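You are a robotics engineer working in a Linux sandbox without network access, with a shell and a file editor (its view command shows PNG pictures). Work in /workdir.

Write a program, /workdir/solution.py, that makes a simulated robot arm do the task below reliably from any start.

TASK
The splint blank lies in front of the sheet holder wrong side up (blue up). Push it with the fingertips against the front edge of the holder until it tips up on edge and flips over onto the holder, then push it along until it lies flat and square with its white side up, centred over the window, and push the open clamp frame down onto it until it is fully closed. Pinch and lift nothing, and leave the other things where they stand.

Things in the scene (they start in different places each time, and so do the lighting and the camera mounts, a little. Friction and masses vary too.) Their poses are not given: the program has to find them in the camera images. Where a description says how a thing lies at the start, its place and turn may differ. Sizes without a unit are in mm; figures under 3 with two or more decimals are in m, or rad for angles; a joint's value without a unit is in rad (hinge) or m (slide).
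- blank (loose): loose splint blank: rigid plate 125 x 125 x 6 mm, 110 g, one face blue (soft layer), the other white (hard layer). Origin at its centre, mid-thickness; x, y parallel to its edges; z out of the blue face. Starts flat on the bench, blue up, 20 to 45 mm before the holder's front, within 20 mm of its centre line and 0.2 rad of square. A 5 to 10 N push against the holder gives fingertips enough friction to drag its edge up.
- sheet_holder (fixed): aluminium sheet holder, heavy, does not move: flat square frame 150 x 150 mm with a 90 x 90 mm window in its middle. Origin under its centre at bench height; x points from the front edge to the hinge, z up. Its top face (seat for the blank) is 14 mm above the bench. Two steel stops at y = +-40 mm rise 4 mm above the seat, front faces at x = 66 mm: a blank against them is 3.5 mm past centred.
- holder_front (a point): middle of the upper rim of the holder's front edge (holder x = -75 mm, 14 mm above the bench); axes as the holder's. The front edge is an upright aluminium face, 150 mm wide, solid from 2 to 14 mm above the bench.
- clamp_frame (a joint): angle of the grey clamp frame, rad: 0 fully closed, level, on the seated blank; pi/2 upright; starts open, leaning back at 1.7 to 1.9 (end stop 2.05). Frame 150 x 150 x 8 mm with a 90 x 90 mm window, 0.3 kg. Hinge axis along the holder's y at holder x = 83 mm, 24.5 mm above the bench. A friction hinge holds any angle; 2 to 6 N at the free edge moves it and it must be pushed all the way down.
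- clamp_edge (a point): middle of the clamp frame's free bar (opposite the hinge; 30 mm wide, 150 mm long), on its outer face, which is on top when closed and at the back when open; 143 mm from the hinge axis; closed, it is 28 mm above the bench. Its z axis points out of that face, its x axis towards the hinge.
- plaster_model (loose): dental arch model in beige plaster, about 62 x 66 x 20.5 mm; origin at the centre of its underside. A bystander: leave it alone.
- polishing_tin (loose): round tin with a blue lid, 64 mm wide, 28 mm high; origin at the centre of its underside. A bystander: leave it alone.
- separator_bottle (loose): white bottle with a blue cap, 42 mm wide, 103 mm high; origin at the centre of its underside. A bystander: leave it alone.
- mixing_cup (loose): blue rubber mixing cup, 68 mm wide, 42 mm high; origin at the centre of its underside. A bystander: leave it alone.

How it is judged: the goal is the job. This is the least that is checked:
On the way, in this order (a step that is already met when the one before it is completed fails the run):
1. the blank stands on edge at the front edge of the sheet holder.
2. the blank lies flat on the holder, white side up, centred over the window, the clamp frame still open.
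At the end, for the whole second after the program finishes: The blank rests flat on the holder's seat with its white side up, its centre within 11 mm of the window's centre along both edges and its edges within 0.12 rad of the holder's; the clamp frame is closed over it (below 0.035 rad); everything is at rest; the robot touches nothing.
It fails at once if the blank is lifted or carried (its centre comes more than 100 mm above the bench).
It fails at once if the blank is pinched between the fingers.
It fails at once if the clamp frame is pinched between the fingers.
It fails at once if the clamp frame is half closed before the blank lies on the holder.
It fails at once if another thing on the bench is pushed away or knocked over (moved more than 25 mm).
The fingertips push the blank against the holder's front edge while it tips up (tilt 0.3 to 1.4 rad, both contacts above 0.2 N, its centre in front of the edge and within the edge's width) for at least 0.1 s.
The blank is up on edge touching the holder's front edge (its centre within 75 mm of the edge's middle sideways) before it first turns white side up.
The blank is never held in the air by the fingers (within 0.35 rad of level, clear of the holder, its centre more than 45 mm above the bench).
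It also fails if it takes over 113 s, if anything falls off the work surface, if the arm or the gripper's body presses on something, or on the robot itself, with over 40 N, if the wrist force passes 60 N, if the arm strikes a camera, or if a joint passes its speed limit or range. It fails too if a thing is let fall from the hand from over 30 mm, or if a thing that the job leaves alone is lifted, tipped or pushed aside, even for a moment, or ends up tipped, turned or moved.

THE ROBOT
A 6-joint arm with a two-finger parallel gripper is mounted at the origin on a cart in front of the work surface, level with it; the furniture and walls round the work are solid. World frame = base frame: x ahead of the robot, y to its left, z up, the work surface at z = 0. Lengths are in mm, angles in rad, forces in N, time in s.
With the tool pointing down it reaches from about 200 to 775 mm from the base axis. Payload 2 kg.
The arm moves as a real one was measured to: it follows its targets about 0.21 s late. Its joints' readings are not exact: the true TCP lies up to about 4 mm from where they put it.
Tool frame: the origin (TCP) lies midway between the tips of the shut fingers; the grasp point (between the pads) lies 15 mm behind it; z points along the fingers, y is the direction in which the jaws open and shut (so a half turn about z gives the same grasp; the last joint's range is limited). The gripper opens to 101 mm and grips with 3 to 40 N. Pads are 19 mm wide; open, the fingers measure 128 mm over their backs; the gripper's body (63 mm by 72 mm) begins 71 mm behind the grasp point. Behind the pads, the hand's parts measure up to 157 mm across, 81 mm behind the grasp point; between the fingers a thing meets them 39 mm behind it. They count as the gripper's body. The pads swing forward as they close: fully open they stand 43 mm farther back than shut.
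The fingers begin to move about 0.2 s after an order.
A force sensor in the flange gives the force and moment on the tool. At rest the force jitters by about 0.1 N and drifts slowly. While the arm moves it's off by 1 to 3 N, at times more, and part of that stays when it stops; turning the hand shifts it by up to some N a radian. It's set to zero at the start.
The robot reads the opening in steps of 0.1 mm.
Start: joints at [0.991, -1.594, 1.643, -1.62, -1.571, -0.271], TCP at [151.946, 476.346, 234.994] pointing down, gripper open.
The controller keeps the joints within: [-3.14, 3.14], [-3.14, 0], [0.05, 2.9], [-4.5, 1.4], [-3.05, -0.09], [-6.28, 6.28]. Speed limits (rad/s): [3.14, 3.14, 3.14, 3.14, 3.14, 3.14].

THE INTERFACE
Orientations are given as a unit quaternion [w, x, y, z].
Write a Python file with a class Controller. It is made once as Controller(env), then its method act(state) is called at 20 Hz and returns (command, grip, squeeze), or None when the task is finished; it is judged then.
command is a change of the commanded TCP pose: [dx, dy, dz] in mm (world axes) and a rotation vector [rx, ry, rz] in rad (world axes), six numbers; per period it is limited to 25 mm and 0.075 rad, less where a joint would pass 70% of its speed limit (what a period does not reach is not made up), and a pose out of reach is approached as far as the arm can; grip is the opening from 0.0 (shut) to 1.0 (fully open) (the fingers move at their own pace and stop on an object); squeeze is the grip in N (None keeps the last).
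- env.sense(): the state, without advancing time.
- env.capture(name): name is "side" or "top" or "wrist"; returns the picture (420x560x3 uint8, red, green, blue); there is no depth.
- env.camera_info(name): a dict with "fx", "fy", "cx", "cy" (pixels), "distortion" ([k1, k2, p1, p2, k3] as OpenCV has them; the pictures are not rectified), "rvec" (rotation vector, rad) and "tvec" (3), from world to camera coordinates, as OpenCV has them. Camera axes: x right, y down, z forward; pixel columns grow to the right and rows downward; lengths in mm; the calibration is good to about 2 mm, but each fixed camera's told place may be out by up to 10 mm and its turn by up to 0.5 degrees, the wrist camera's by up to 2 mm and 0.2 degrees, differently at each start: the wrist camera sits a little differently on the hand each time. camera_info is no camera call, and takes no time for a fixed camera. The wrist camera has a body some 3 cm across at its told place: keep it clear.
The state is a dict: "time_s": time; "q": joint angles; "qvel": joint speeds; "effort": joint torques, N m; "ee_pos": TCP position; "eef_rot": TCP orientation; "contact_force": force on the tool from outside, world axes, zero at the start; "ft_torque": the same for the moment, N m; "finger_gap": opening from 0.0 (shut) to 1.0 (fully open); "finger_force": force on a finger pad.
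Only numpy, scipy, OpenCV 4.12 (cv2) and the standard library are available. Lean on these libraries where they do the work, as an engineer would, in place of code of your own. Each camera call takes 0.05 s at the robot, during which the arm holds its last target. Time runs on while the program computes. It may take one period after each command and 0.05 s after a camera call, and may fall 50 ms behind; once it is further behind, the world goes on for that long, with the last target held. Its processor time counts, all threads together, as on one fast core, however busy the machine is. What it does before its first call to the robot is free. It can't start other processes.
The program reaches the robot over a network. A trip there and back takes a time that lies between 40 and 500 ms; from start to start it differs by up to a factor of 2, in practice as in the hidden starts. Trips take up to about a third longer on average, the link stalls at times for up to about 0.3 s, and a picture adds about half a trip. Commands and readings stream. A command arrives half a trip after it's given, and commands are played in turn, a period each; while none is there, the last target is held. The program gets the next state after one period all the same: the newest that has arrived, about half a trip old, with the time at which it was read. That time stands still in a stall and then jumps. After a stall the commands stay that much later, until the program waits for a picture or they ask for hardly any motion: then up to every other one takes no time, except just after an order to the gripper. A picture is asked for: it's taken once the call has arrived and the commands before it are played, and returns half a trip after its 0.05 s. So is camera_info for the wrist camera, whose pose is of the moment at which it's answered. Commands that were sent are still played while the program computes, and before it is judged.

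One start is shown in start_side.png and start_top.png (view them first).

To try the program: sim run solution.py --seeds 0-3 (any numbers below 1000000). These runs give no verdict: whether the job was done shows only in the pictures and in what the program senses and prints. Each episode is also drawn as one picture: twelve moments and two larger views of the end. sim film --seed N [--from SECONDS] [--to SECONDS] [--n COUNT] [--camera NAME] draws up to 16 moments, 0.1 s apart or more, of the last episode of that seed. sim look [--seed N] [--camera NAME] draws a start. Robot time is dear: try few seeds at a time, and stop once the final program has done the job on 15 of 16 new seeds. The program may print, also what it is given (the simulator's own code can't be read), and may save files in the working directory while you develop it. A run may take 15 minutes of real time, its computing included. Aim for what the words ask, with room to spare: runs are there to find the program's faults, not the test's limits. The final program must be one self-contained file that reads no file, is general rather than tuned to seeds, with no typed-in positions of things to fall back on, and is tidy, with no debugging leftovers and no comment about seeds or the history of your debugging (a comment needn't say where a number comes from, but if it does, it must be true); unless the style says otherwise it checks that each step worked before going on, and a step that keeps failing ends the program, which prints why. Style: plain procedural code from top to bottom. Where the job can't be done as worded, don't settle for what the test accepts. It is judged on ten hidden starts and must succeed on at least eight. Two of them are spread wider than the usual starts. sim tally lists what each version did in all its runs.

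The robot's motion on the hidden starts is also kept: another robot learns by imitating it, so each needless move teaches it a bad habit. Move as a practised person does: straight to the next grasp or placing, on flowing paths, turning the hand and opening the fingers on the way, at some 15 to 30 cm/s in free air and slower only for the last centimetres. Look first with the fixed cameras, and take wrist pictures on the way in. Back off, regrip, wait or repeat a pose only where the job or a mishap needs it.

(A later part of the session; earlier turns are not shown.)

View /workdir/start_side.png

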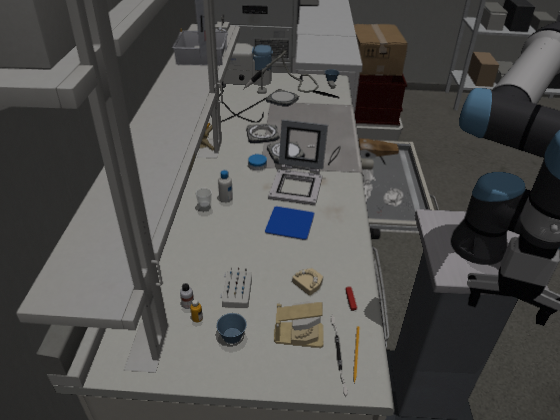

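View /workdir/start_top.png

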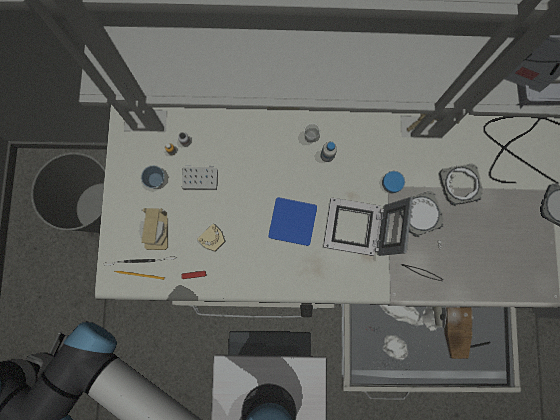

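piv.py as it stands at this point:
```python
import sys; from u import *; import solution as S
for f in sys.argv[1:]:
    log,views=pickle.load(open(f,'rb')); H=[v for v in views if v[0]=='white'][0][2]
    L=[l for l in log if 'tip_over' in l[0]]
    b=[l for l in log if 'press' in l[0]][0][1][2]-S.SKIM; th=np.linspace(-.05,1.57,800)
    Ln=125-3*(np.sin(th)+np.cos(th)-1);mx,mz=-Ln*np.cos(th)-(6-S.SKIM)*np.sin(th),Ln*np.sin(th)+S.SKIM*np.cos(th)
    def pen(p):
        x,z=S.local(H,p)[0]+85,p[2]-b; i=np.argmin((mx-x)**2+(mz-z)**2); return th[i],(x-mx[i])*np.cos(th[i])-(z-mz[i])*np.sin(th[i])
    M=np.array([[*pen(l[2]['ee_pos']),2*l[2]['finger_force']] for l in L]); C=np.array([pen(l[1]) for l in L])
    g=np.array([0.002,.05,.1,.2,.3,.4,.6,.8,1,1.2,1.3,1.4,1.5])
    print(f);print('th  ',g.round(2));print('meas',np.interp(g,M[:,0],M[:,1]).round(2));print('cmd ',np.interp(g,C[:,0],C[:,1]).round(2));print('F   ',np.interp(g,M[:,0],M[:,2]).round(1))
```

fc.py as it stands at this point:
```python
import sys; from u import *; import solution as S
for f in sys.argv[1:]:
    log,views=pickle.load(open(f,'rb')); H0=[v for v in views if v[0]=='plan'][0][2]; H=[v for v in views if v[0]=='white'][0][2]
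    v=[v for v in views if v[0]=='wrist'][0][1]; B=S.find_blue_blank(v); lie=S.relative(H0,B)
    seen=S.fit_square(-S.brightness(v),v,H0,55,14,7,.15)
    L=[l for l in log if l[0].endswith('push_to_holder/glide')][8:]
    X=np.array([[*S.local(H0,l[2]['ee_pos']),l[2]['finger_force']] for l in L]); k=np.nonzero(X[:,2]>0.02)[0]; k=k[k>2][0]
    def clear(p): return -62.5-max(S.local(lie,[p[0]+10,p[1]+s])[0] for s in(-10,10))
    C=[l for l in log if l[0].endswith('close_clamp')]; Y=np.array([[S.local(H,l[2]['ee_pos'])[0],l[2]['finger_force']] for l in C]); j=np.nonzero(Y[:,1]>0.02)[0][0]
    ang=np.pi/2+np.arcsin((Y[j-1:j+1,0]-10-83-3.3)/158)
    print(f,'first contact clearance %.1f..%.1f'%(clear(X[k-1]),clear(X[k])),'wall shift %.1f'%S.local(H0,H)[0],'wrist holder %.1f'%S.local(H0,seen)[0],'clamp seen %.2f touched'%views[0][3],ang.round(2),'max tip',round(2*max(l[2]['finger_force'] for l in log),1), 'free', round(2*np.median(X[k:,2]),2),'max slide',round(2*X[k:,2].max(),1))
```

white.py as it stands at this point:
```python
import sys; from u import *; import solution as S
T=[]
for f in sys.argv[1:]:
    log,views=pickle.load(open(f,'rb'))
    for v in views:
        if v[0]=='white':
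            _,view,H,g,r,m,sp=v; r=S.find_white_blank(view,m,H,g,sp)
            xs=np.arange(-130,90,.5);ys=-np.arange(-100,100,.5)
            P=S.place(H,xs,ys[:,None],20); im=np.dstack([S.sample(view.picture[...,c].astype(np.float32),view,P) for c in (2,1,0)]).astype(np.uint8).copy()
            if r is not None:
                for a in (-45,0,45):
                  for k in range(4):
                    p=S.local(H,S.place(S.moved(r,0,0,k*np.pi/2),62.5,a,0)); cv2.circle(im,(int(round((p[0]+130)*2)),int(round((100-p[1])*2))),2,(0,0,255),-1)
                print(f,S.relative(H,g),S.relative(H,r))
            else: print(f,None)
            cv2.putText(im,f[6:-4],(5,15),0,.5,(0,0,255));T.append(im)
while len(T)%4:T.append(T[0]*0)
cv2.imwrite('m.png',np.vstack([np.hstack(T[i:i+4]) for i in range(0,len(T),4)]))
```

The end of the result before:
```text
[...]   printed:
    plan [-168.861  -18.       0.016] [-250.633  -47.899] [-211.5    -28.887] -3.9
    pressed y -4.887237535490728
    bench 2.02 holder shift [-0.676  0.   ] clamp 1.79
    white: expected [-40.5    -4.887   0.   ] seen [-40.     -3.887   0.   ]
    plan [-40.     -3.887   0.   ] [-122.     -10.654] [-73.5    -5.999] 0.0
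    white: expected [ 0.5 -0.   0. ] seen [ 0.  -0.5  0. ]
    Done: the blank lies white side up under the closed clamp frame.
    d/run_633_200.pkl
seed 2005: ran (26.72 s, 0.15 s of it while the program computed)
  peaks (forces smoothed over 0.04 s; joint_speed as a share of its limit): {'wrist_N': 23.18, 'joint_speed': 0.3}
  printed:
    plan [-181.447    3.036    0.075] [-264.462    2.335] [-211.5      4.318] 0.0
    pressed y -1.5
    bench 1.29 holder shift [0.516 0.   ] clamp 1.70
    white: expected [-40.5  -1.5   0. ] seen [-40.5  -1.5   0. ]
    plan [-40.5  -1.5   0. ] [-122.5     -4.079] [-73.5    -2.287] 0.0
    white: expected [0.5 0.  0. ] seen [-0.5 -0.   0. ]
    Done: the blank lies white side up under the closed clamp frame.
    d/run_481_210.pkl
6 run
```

```bash
cd /workdir; sim run dev.py --seeds 2006-2011 | grep -E "^seed.*(ran|stop)|peaks|bench|Done|Stop|Look|seen|pkl"; python3 piv.py d/run* | grep -E "^F"; python3 fc.py d/run*; python3 white.py d/run* >/dev/null; python3 -c "
import cv2; im=cv2.imread('m.png'); t=[im[r*400:(r+1)*400,c*440:(c+1)*440] for r in range(im.shape[0]//400) for c in range(4)][1::2]
import numpy as np; cv2.imwrite('m.png',np.vstack([np.hstack(t[i:i+4]) for i in range(0,12,4)]))"
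```

View /workdir/m.png

```text
seed 2006: ran (26.31 s, 0.37 s of it while the program computed)
  peaks (forces smoothed over 0.04 s; joint_speed as a share of its limit): {'wrist_N': 17.11, 'joint_speed': 0.23}
    bench 2.41 holder shift [-2.098 -0.   ] clamp 1.89
    white: expected [-40.5    -1.963   0.   ] seen [-39.5    -1.463   0.   ]
    white: expected [ 0.5 -0.   0. ] seen [ 1.5 -0.   0. ]
    Done: the blank lies white side up under the closed clamp frame.
    d/run_580_152.pkl
seed 2007: ran (27.32 s, 0.13 s of it while the program computed)
  peaks (forces smoothed over 0.04 s; joint_speed as a share of its limit): {'wrist_N': 15.73, 'joint_speed': 0.24}
    bench 2.30 holder shift [-0.974  0.   ] clamp 1.83
    white: expected [-40.5  -1.    0. ] seen [-39.5  -1.    0. ]
    white: expected [0.5 0.  0. ] seen [ 1.5 -0.5  0. ]
    Done: the blank lies white side up under the closed clamp frame.
    d/run_621_197.pkl
seed 2008: ran (26.74 s, 0.26 s of it while the program computed)
  peaks (forces smoothed over 0.04 s; joint_speed as a share of its limit): {'wrist_N': 14.81, 'joint_speed': 0.21}
    bench 2.83 holder shift [-1.336  0.   ] clamp 1.71
    white: expected [-40.5  -3.5   0. ] seen [-40.03   -1.493   0.015]
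    white: expected [0.5 0.  0. ] seen [2. 1. 0.]
    Done: the blank lies white side up under the closed clamp frame.
    d/run_618_248.pkl
seed 2009: ran (26.15 s, 0.2 s of it while the program computed)
  peaks (forces smoothed over 0.04 s; joint_speed as a share of its limit): {'wrist_N': 18.96, 'joint_speed': 0.23}
    bench 1.84 holder shift [-3.909 -0.   ] clamp 1.85
    white: expected [-40.5  -1.5   0. ] seen [-40.  -1.   0.]
    white: expected [0.5 0.  0. ] seen [ 1.5 -0.5  0. ]
    Done: the blank lies white side up under the closed clamp frame.
    d/run_528_82.pkl
seed 2010: ran (26.57 s, 0.36 s of it while the program computed)
  peaks (forces smoothed over 0.04 s; joint_speed as a share of its limit): {'wrist_N': 25.23, 'joint_speed': 0.27}
    bench 1.32 holder shift [-2.789  0.   ] clamp 1.75
    white: expected [-40.5  -2.5   0. ] seen [-42.5  -2.5   0. ]
    white: expected [0.5 0.  0. ] seen [0.5 0.  0. ]
    Done: the blank lies white side up under the closed clamp frame.
    d/run_400_220.pkl
seed 2011: ran (27.31 s, 0.19 s of it while the program computed)
  peaks (forces smoothed over 0.04 s; joint_speed as a share of its limit): {'wrist_N': 17.71, 'joint_speed': 0.23}
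    bench 2.02 holder shift [-0.19 -0.  ] clamp 1.70
    white: expected [-40.5  -2.5   0. ] seen [-42.5  -2.    0. ]
    white: expected [ 0.5 -0.   0. ] seen [-1. -0.  0.]
    Done: the blank lies white side up under the closed clamp frame.
    d/run_549_213.pkl
F    [ 7.   5.8  5.2  5.2  5.4  5.7  6.8  8.6 10.9 11.8 12.3 12.8 12.9]
F    [ 7.9  7.   6.9  7.7  8.5  9.6 11.4 12.3 12.3 10.1  8.8  7.9  6.8]
F    [ 8.6  7.4  7.1  7.7  8.2  8.8 10.  10.6 11.   9.6  8.7  8.   7.1]
F    [8.2 7.2 6.7 6.9 7.2 7.4 8.  8.4 9.1 8.7 8.6 8.5 8.1]
F    [7.9 7.2 6.8 7.2 7.6 8.  8.8 9.3 9.9 9.5 9.2 9.1 8.7]
F    [ 7.9  7.1  7.   7.6  7.4  8.7 10.7 12.  12.5 10.9  9.   7.8  7.3]
F    [8.  7.3 7.  7.3 7.8 8.3 9.1 9.5 9.1 9.3 8.9 8.5 7.8]
F    [7.7 7.  6.5 6.6 6.9 7.1 7.5 7.9 8.4 8.2 8.1 8.3 8.4]
F    [8.2 7.2 6.6 6.4 6.9 6.9 7.3 7.7 8.2 8.2 7.9 8.  7.8]
F    [6.9 6.2 6.  6.3 6.6 6.9 7.4 7.6 8.  8.4 8.4 8.6 8.7]
F    [7.5 6.9 6.6 7.  7.7 8.1 9.1 9.6 9.9 9.2 8.4 8.1 7.5]
F    [ 7.5  6.6  6.2  6.5  7.1  7.8  9.3 10.2 10.8  9.9  8.3  8.3  8.1]
d/run_400_220.pkl first contact clearance 5.2..2.7 wall shift -2.8 wrist holder 1.6 clamp seen 1.75 touched [1.81 1.71] max tip 24.1 free 0.24 max slide 0.2
d/run_481_210.pkl first contact clearance 2.6..0.5 wall shift 0.5 wrist holder 1.9 clamp seen 1.70 touched [1.72 1.68] max tip 22.7 free 0.26 max slide 0.3
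d/run_506_92.pkl first contact clearance 5.1..2.4 wall shift -1.6 wrist holder 0.6 clamp seen 1.76 touched [1.75 1.72] max tip 21.5 free 0.29 max slide 1.0
d/run_528_82.pkl first contact clearance 6.7..4.6 wall shift -3.9 wrist holder 2.3 clamp seen 1.85 touched [1.85 1.81] max tip 18.1 free 0.26 max slide 0.4
d/run_549_213.pkl first contact clearance 3.1..1.1 wall shift -0.2 wrist holder 1.3 clamp seen 1.70 touched [1.73 1.7 ] max tip 16.8 free 0.22 max slide 0.7
d/run_560_138.pkl first contact clearance 6.9..5.4 wall shift -4.6 wrist holder 2.3 clamp seen 1.75 touched [1.74 1.7 ] max tip 19.9 free 0.26 max slide 0.6
d/run_571_147.pkl first contact clearance 3.4..0.2 wall shift -0.7 wrist holder 2.0 clamp seen 1.81 touched [1.81 1.76] max tip 16.8 free 0.24 max slide 0.3
d/run_580_152.pkl first contact clearance 4.7..3.5 wall shift -2.1 wrist holder 2.8 clamp seen 1.89 touched [1.9  1.86] max tip 16.4 free 0.21 max slide 1.1
d/run_582_89.pkl first contact clearance 1.9..0.2 wall shift 0.1 wrist holder 2.3 clamp seen 1.88 touched [1.88 1.87] max tip 14.8 free 0.22 max slide 0.2
d/run_618_248.pkl first contact clearance 5.2..4.0 wall shift -1.3 wrist holder 3.5 clamp seen 1.71 touched [1.73 1.68] max tip 13.9 free 0.25 max slide 0.3
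d/run_621_197.pkl first contact clearance 4.5..1.9 wall shift -1.0 wrist holder 2.9 clamp seen 1.83 touched [1.85 1.82] max tip 14.8 free 0.18 max slide 0.2
d/run_633_200.pkl first contact clearance 1.7..-0.6 wall shift -0.7 wrist holder 1.3 clamp seen 1.79 touched [1.75 1.71] max tip 14.3 free 0.35 max slide 0.5
```

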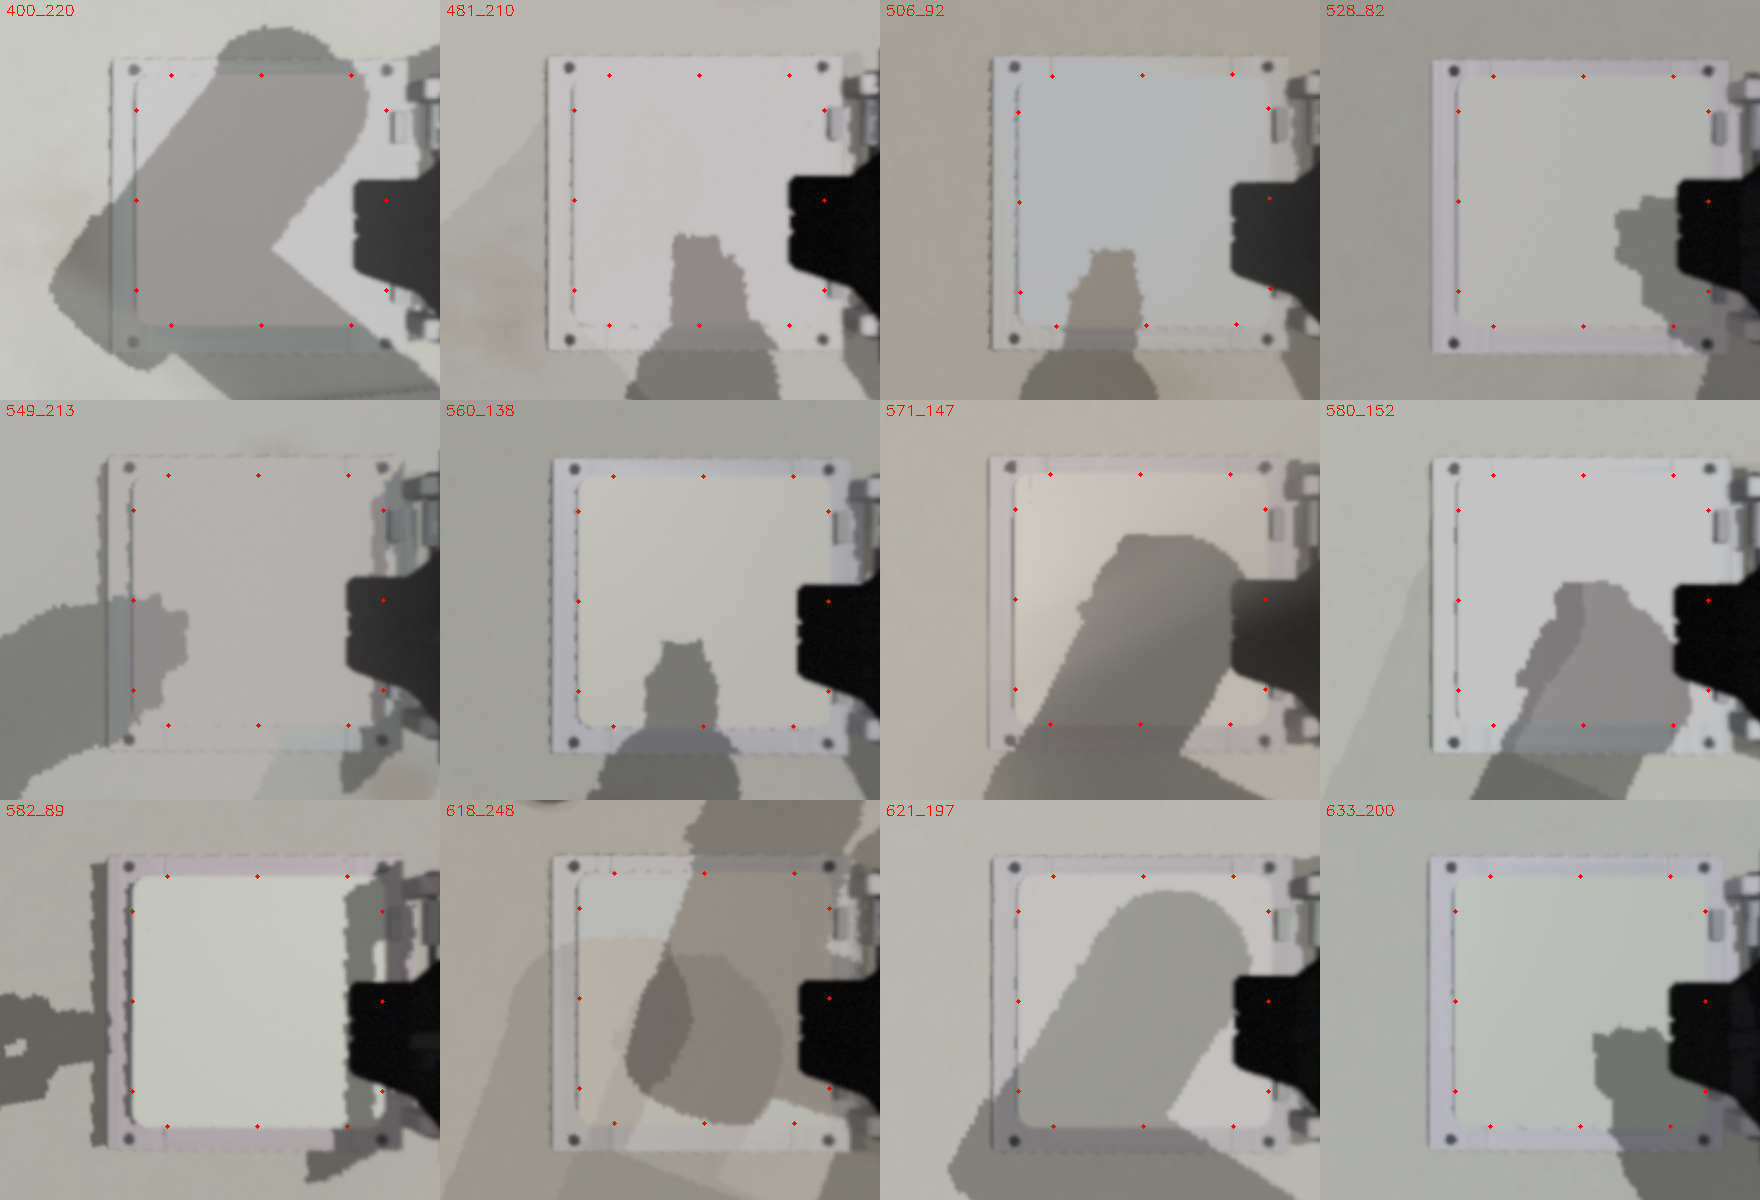

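```bash
cd /workdir; sim run solution.py --seeds 2012-2015 | grep -v drawn; md5sum solution.py; python3 - <<'E'
import cv2,glob,numpy as np
T=[];U=[]
for s in range(2000,2016):
    im=cv2.imread(glob.glob(f'pics/film_*_{s}.png')[0]); t=cv2.resize(im[800:1100,100:500],(320,240)); cv2.putText(t,str(s),(5,18),0,.6,(0,0,255),2); T.append(t)
    U.append(np.vstack([im[60:210,80:240],im[510:660,980:1140]]))
cv2.imwrite('m.png',np.vstack([np.hstack(T[i:i+4]) for i in range(0,16,4)]))
cv2.imwrite('m2.png',np.vstack([np.hstack(U[i:i+8]) for i in (0,8)]))
E
sim tally | tail -30; for s in 2012 2013 2014 2015; do sim film --seed $s --from 18.4 --to 19.6 --n 3 --camera wrist; done
```

View /workdir/m.png

View /workdir/m2.png

```text
seed 2012: ran (26.72 s, 0.12 s of it while the program computed)
  peaks (forces smoothed over 0.04 s; joint_speed as a share of its limit): {'wrist_N': 18.61, 'joint_speed': 0.24}
  printed:
    Done: the blank lies white side up under the closed clamp frame.
seed 2013: ran (26.32 s, 0.27 s of it while the program computed)
  peaks (forces smoothed over 0.04 s; joint_speed as a share of its limit): {'wrist_N': 19.53, 'joint_speed': 0.29}
  printed:
    Done: the blank lies white side up under the closed clamp frame.
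seed 2014: ran (26.22 s, 0.2 s of it while the program computed)
  peaks (forces smoothed over 0.04 s; joint_speed as a share of its limit): {'wrist_N': 18.94, 'joint_speed': 0.24}
  printed:
    Done: the blank lies white side up under the closed clamp frame.
seed 2015: ran (26.37 s, 0.27 s of it while the program computed)
  peaks (forces smoothed over 0.04 s; joint_speed as a share of its limit): {'wrist_N': 19.78, 'joint_speed': 0.27}
  printed:
    Done: the blank lies white side up under the closed clamp frame.
4 run
7903f546c02a785bb5e0484c126b1b35  solution.py
versions 1-2: 2 runs
version 3, probe2.py: 1 runs, on seeds 1; peak wrist force 28 N, highest fall 15 mm, largest shift of a thing to be left alone 0 mm
version 4, dev.py: 1 runs, on seeds 9; peak wrist force 62 N, highest fall 0 mm, largest shift of a thing to be left alone 0 mm
version 5, dev.py: 1 runs, on seeds 9; peak wrist force 32 N, highest fall 15 mm, largest shift of a thing to be left alone 0 mm
version 6, dev.py: 3 runs, on seeds 20-22; peak wrist force 22 N, highest fall 15 mm, largest shift of a thing to be left alone 0 mm
version 7, dev.py: 2 runs, on seeds 53,79; peak wrist force 18 N, highest fall 12 mm, largest shift of a thing to be left alone 0 mm
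version 8, devA.py: 1 runs, on seeds 22; peak wrist force 17 N, highest fall 12 mm, largest shift of a thing to be left alone 0 mm
version 9, devB.py: 1 runs, on seeds 16; peak wrist force 38 N, highest fall 2 mm, largest shift of a thing to be left alone 0 mm
version 10, devB.py: 1 runs, on seeds 11; peak wrist force 15 N, highest fall 17 mm, largest shift of a thing to be left alone 0 mm
version 11, devB.py: 1 runs, on seeds 21; peak wrist force 16 N, highest fall 13 mm, largest shift of a thing to be left alone 0 mm
version 12, dev.py: 4 runs, on seeds 1000-1003; peak wrist force 28 N, highest fall 17 mm, largest shift of a thing to be left alone 0 mm
version 13, dev.py: 12 runs, on seeds 2000-2011; peak wrist force 25 N, highest fall 17 mm, largest shift of a thing to be left alone 0 mm
version 14, solution.py as it stands: 4 runs, on seeds 2012-2015; peak wrist force 20 N, highest fall 16 mm, largest shift of a thing to be left alone 0 mm
picture: /workdir/pics/part_3_2012.png
picture: /workdir/pics/part_4_2013.png
picture: /workdir/pics/part_5_2014.png
picture: /workdir/pics/part_6_2015.png
```

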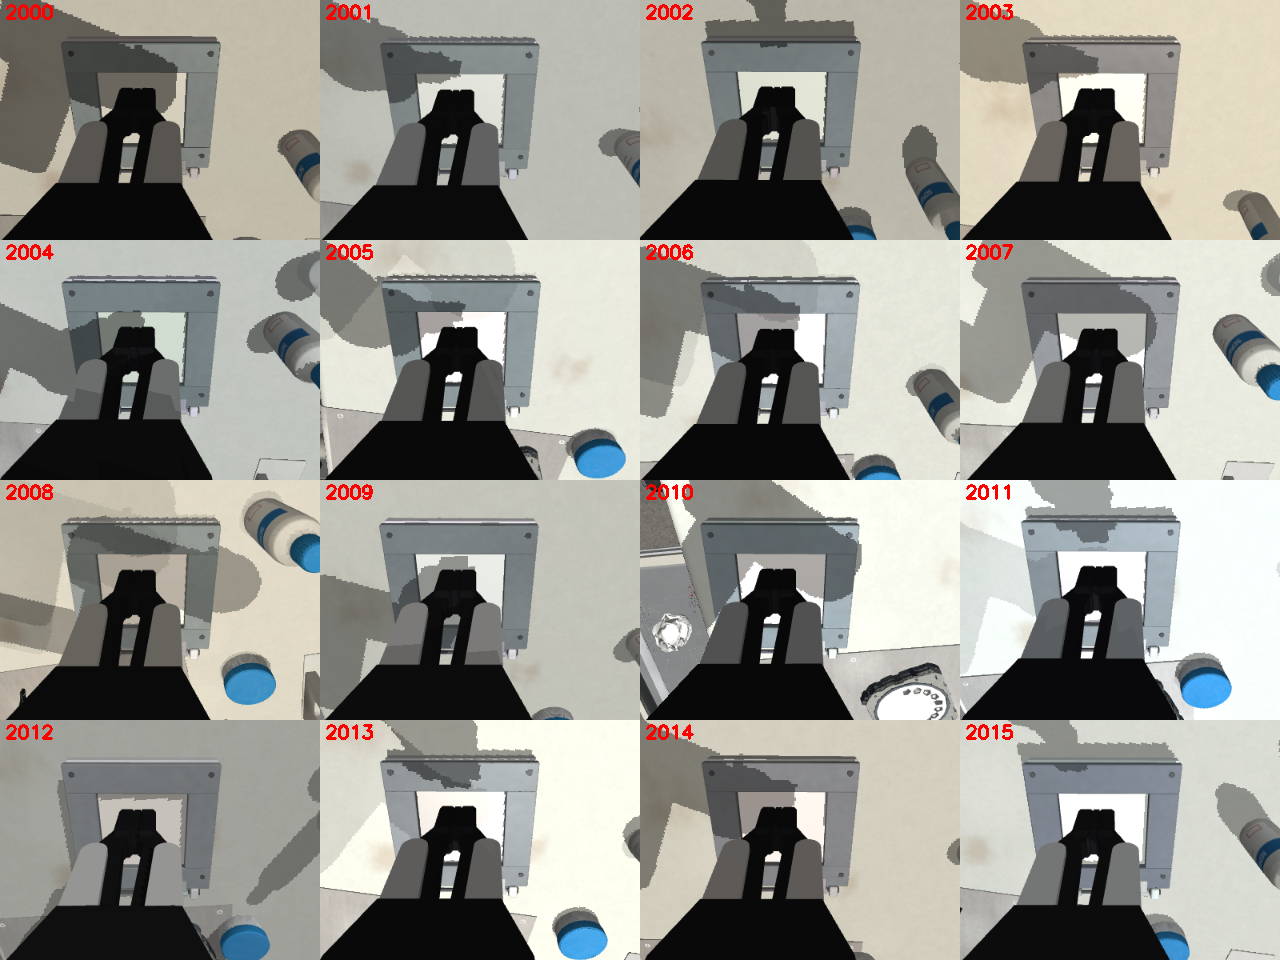

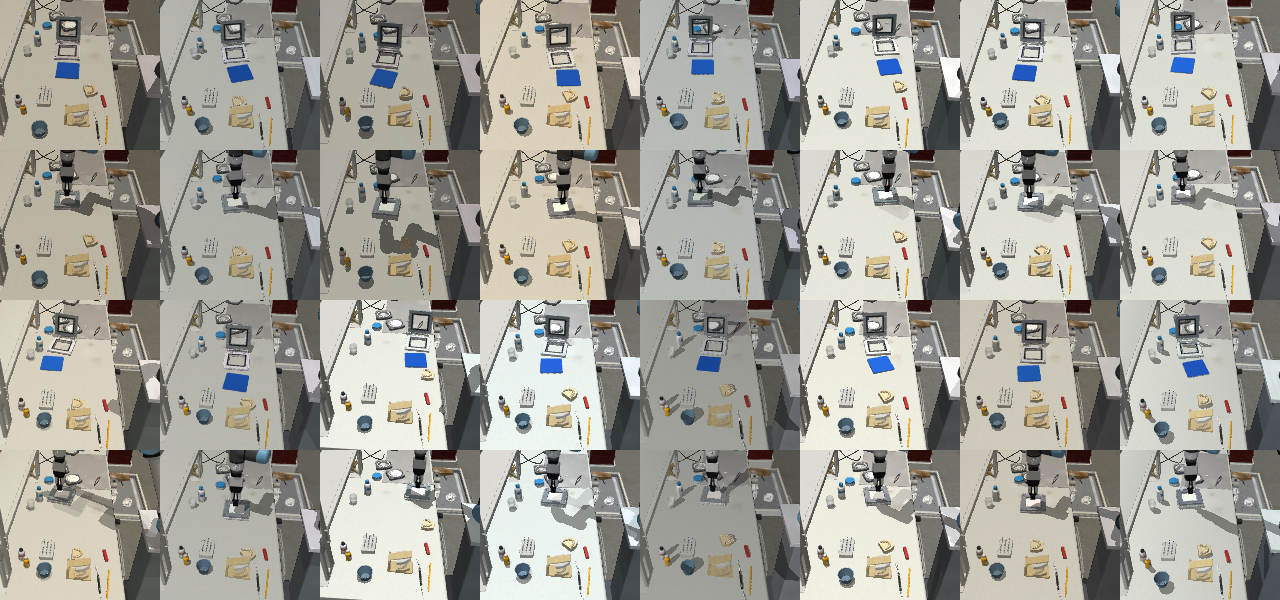

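```bash
cd /workdir; python3 -c "
import cv2,numpy as np
cv2.imwrite('m.png',np.vstack([cv2.imread(f'pics/part_{i+3}_{2012+i}.png') for i in range(4)]))"; awk 'length>120' solution.py | wc -l; grep -nE "seed|pickle|open\(|debug" solution.py; wc -l solution.py
```

View /workdir/m.png

```text
0
616 solution.py
```

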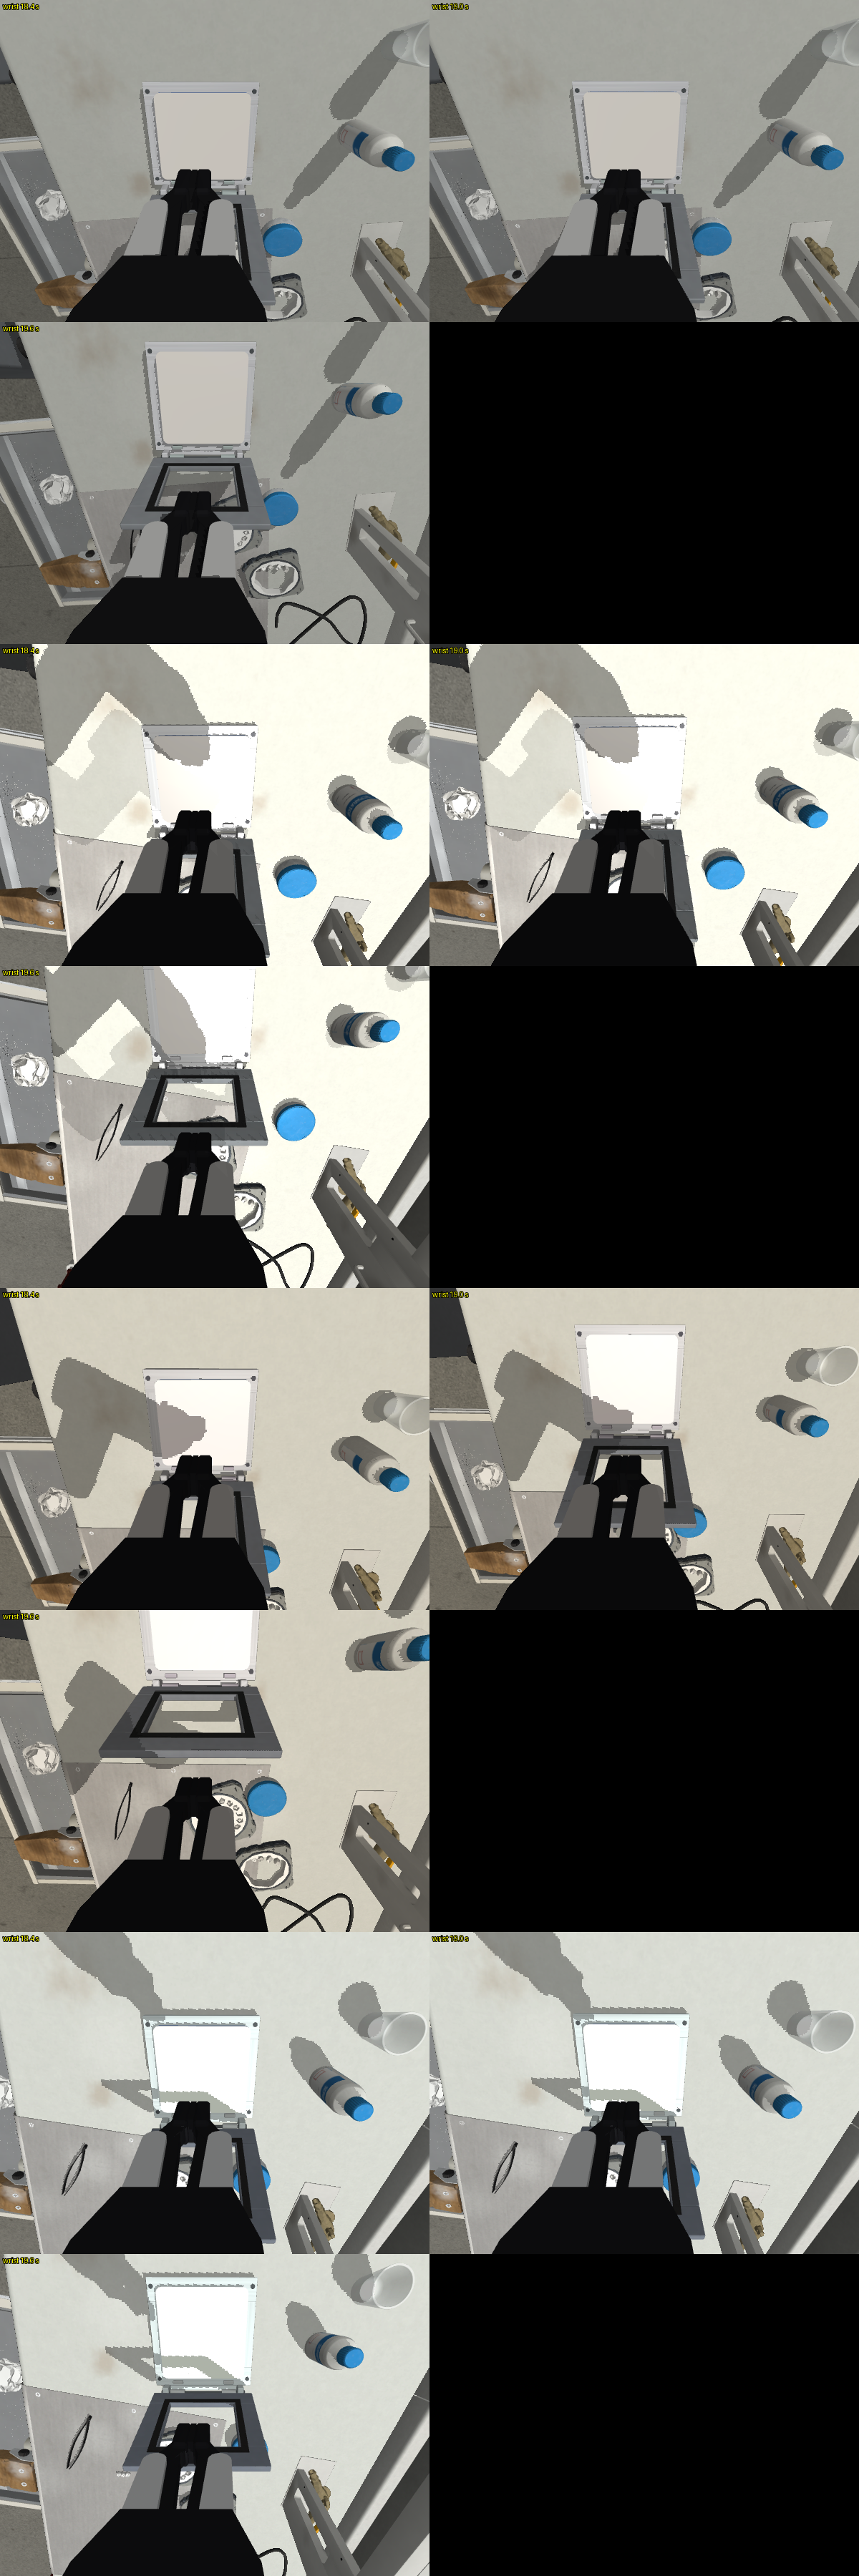

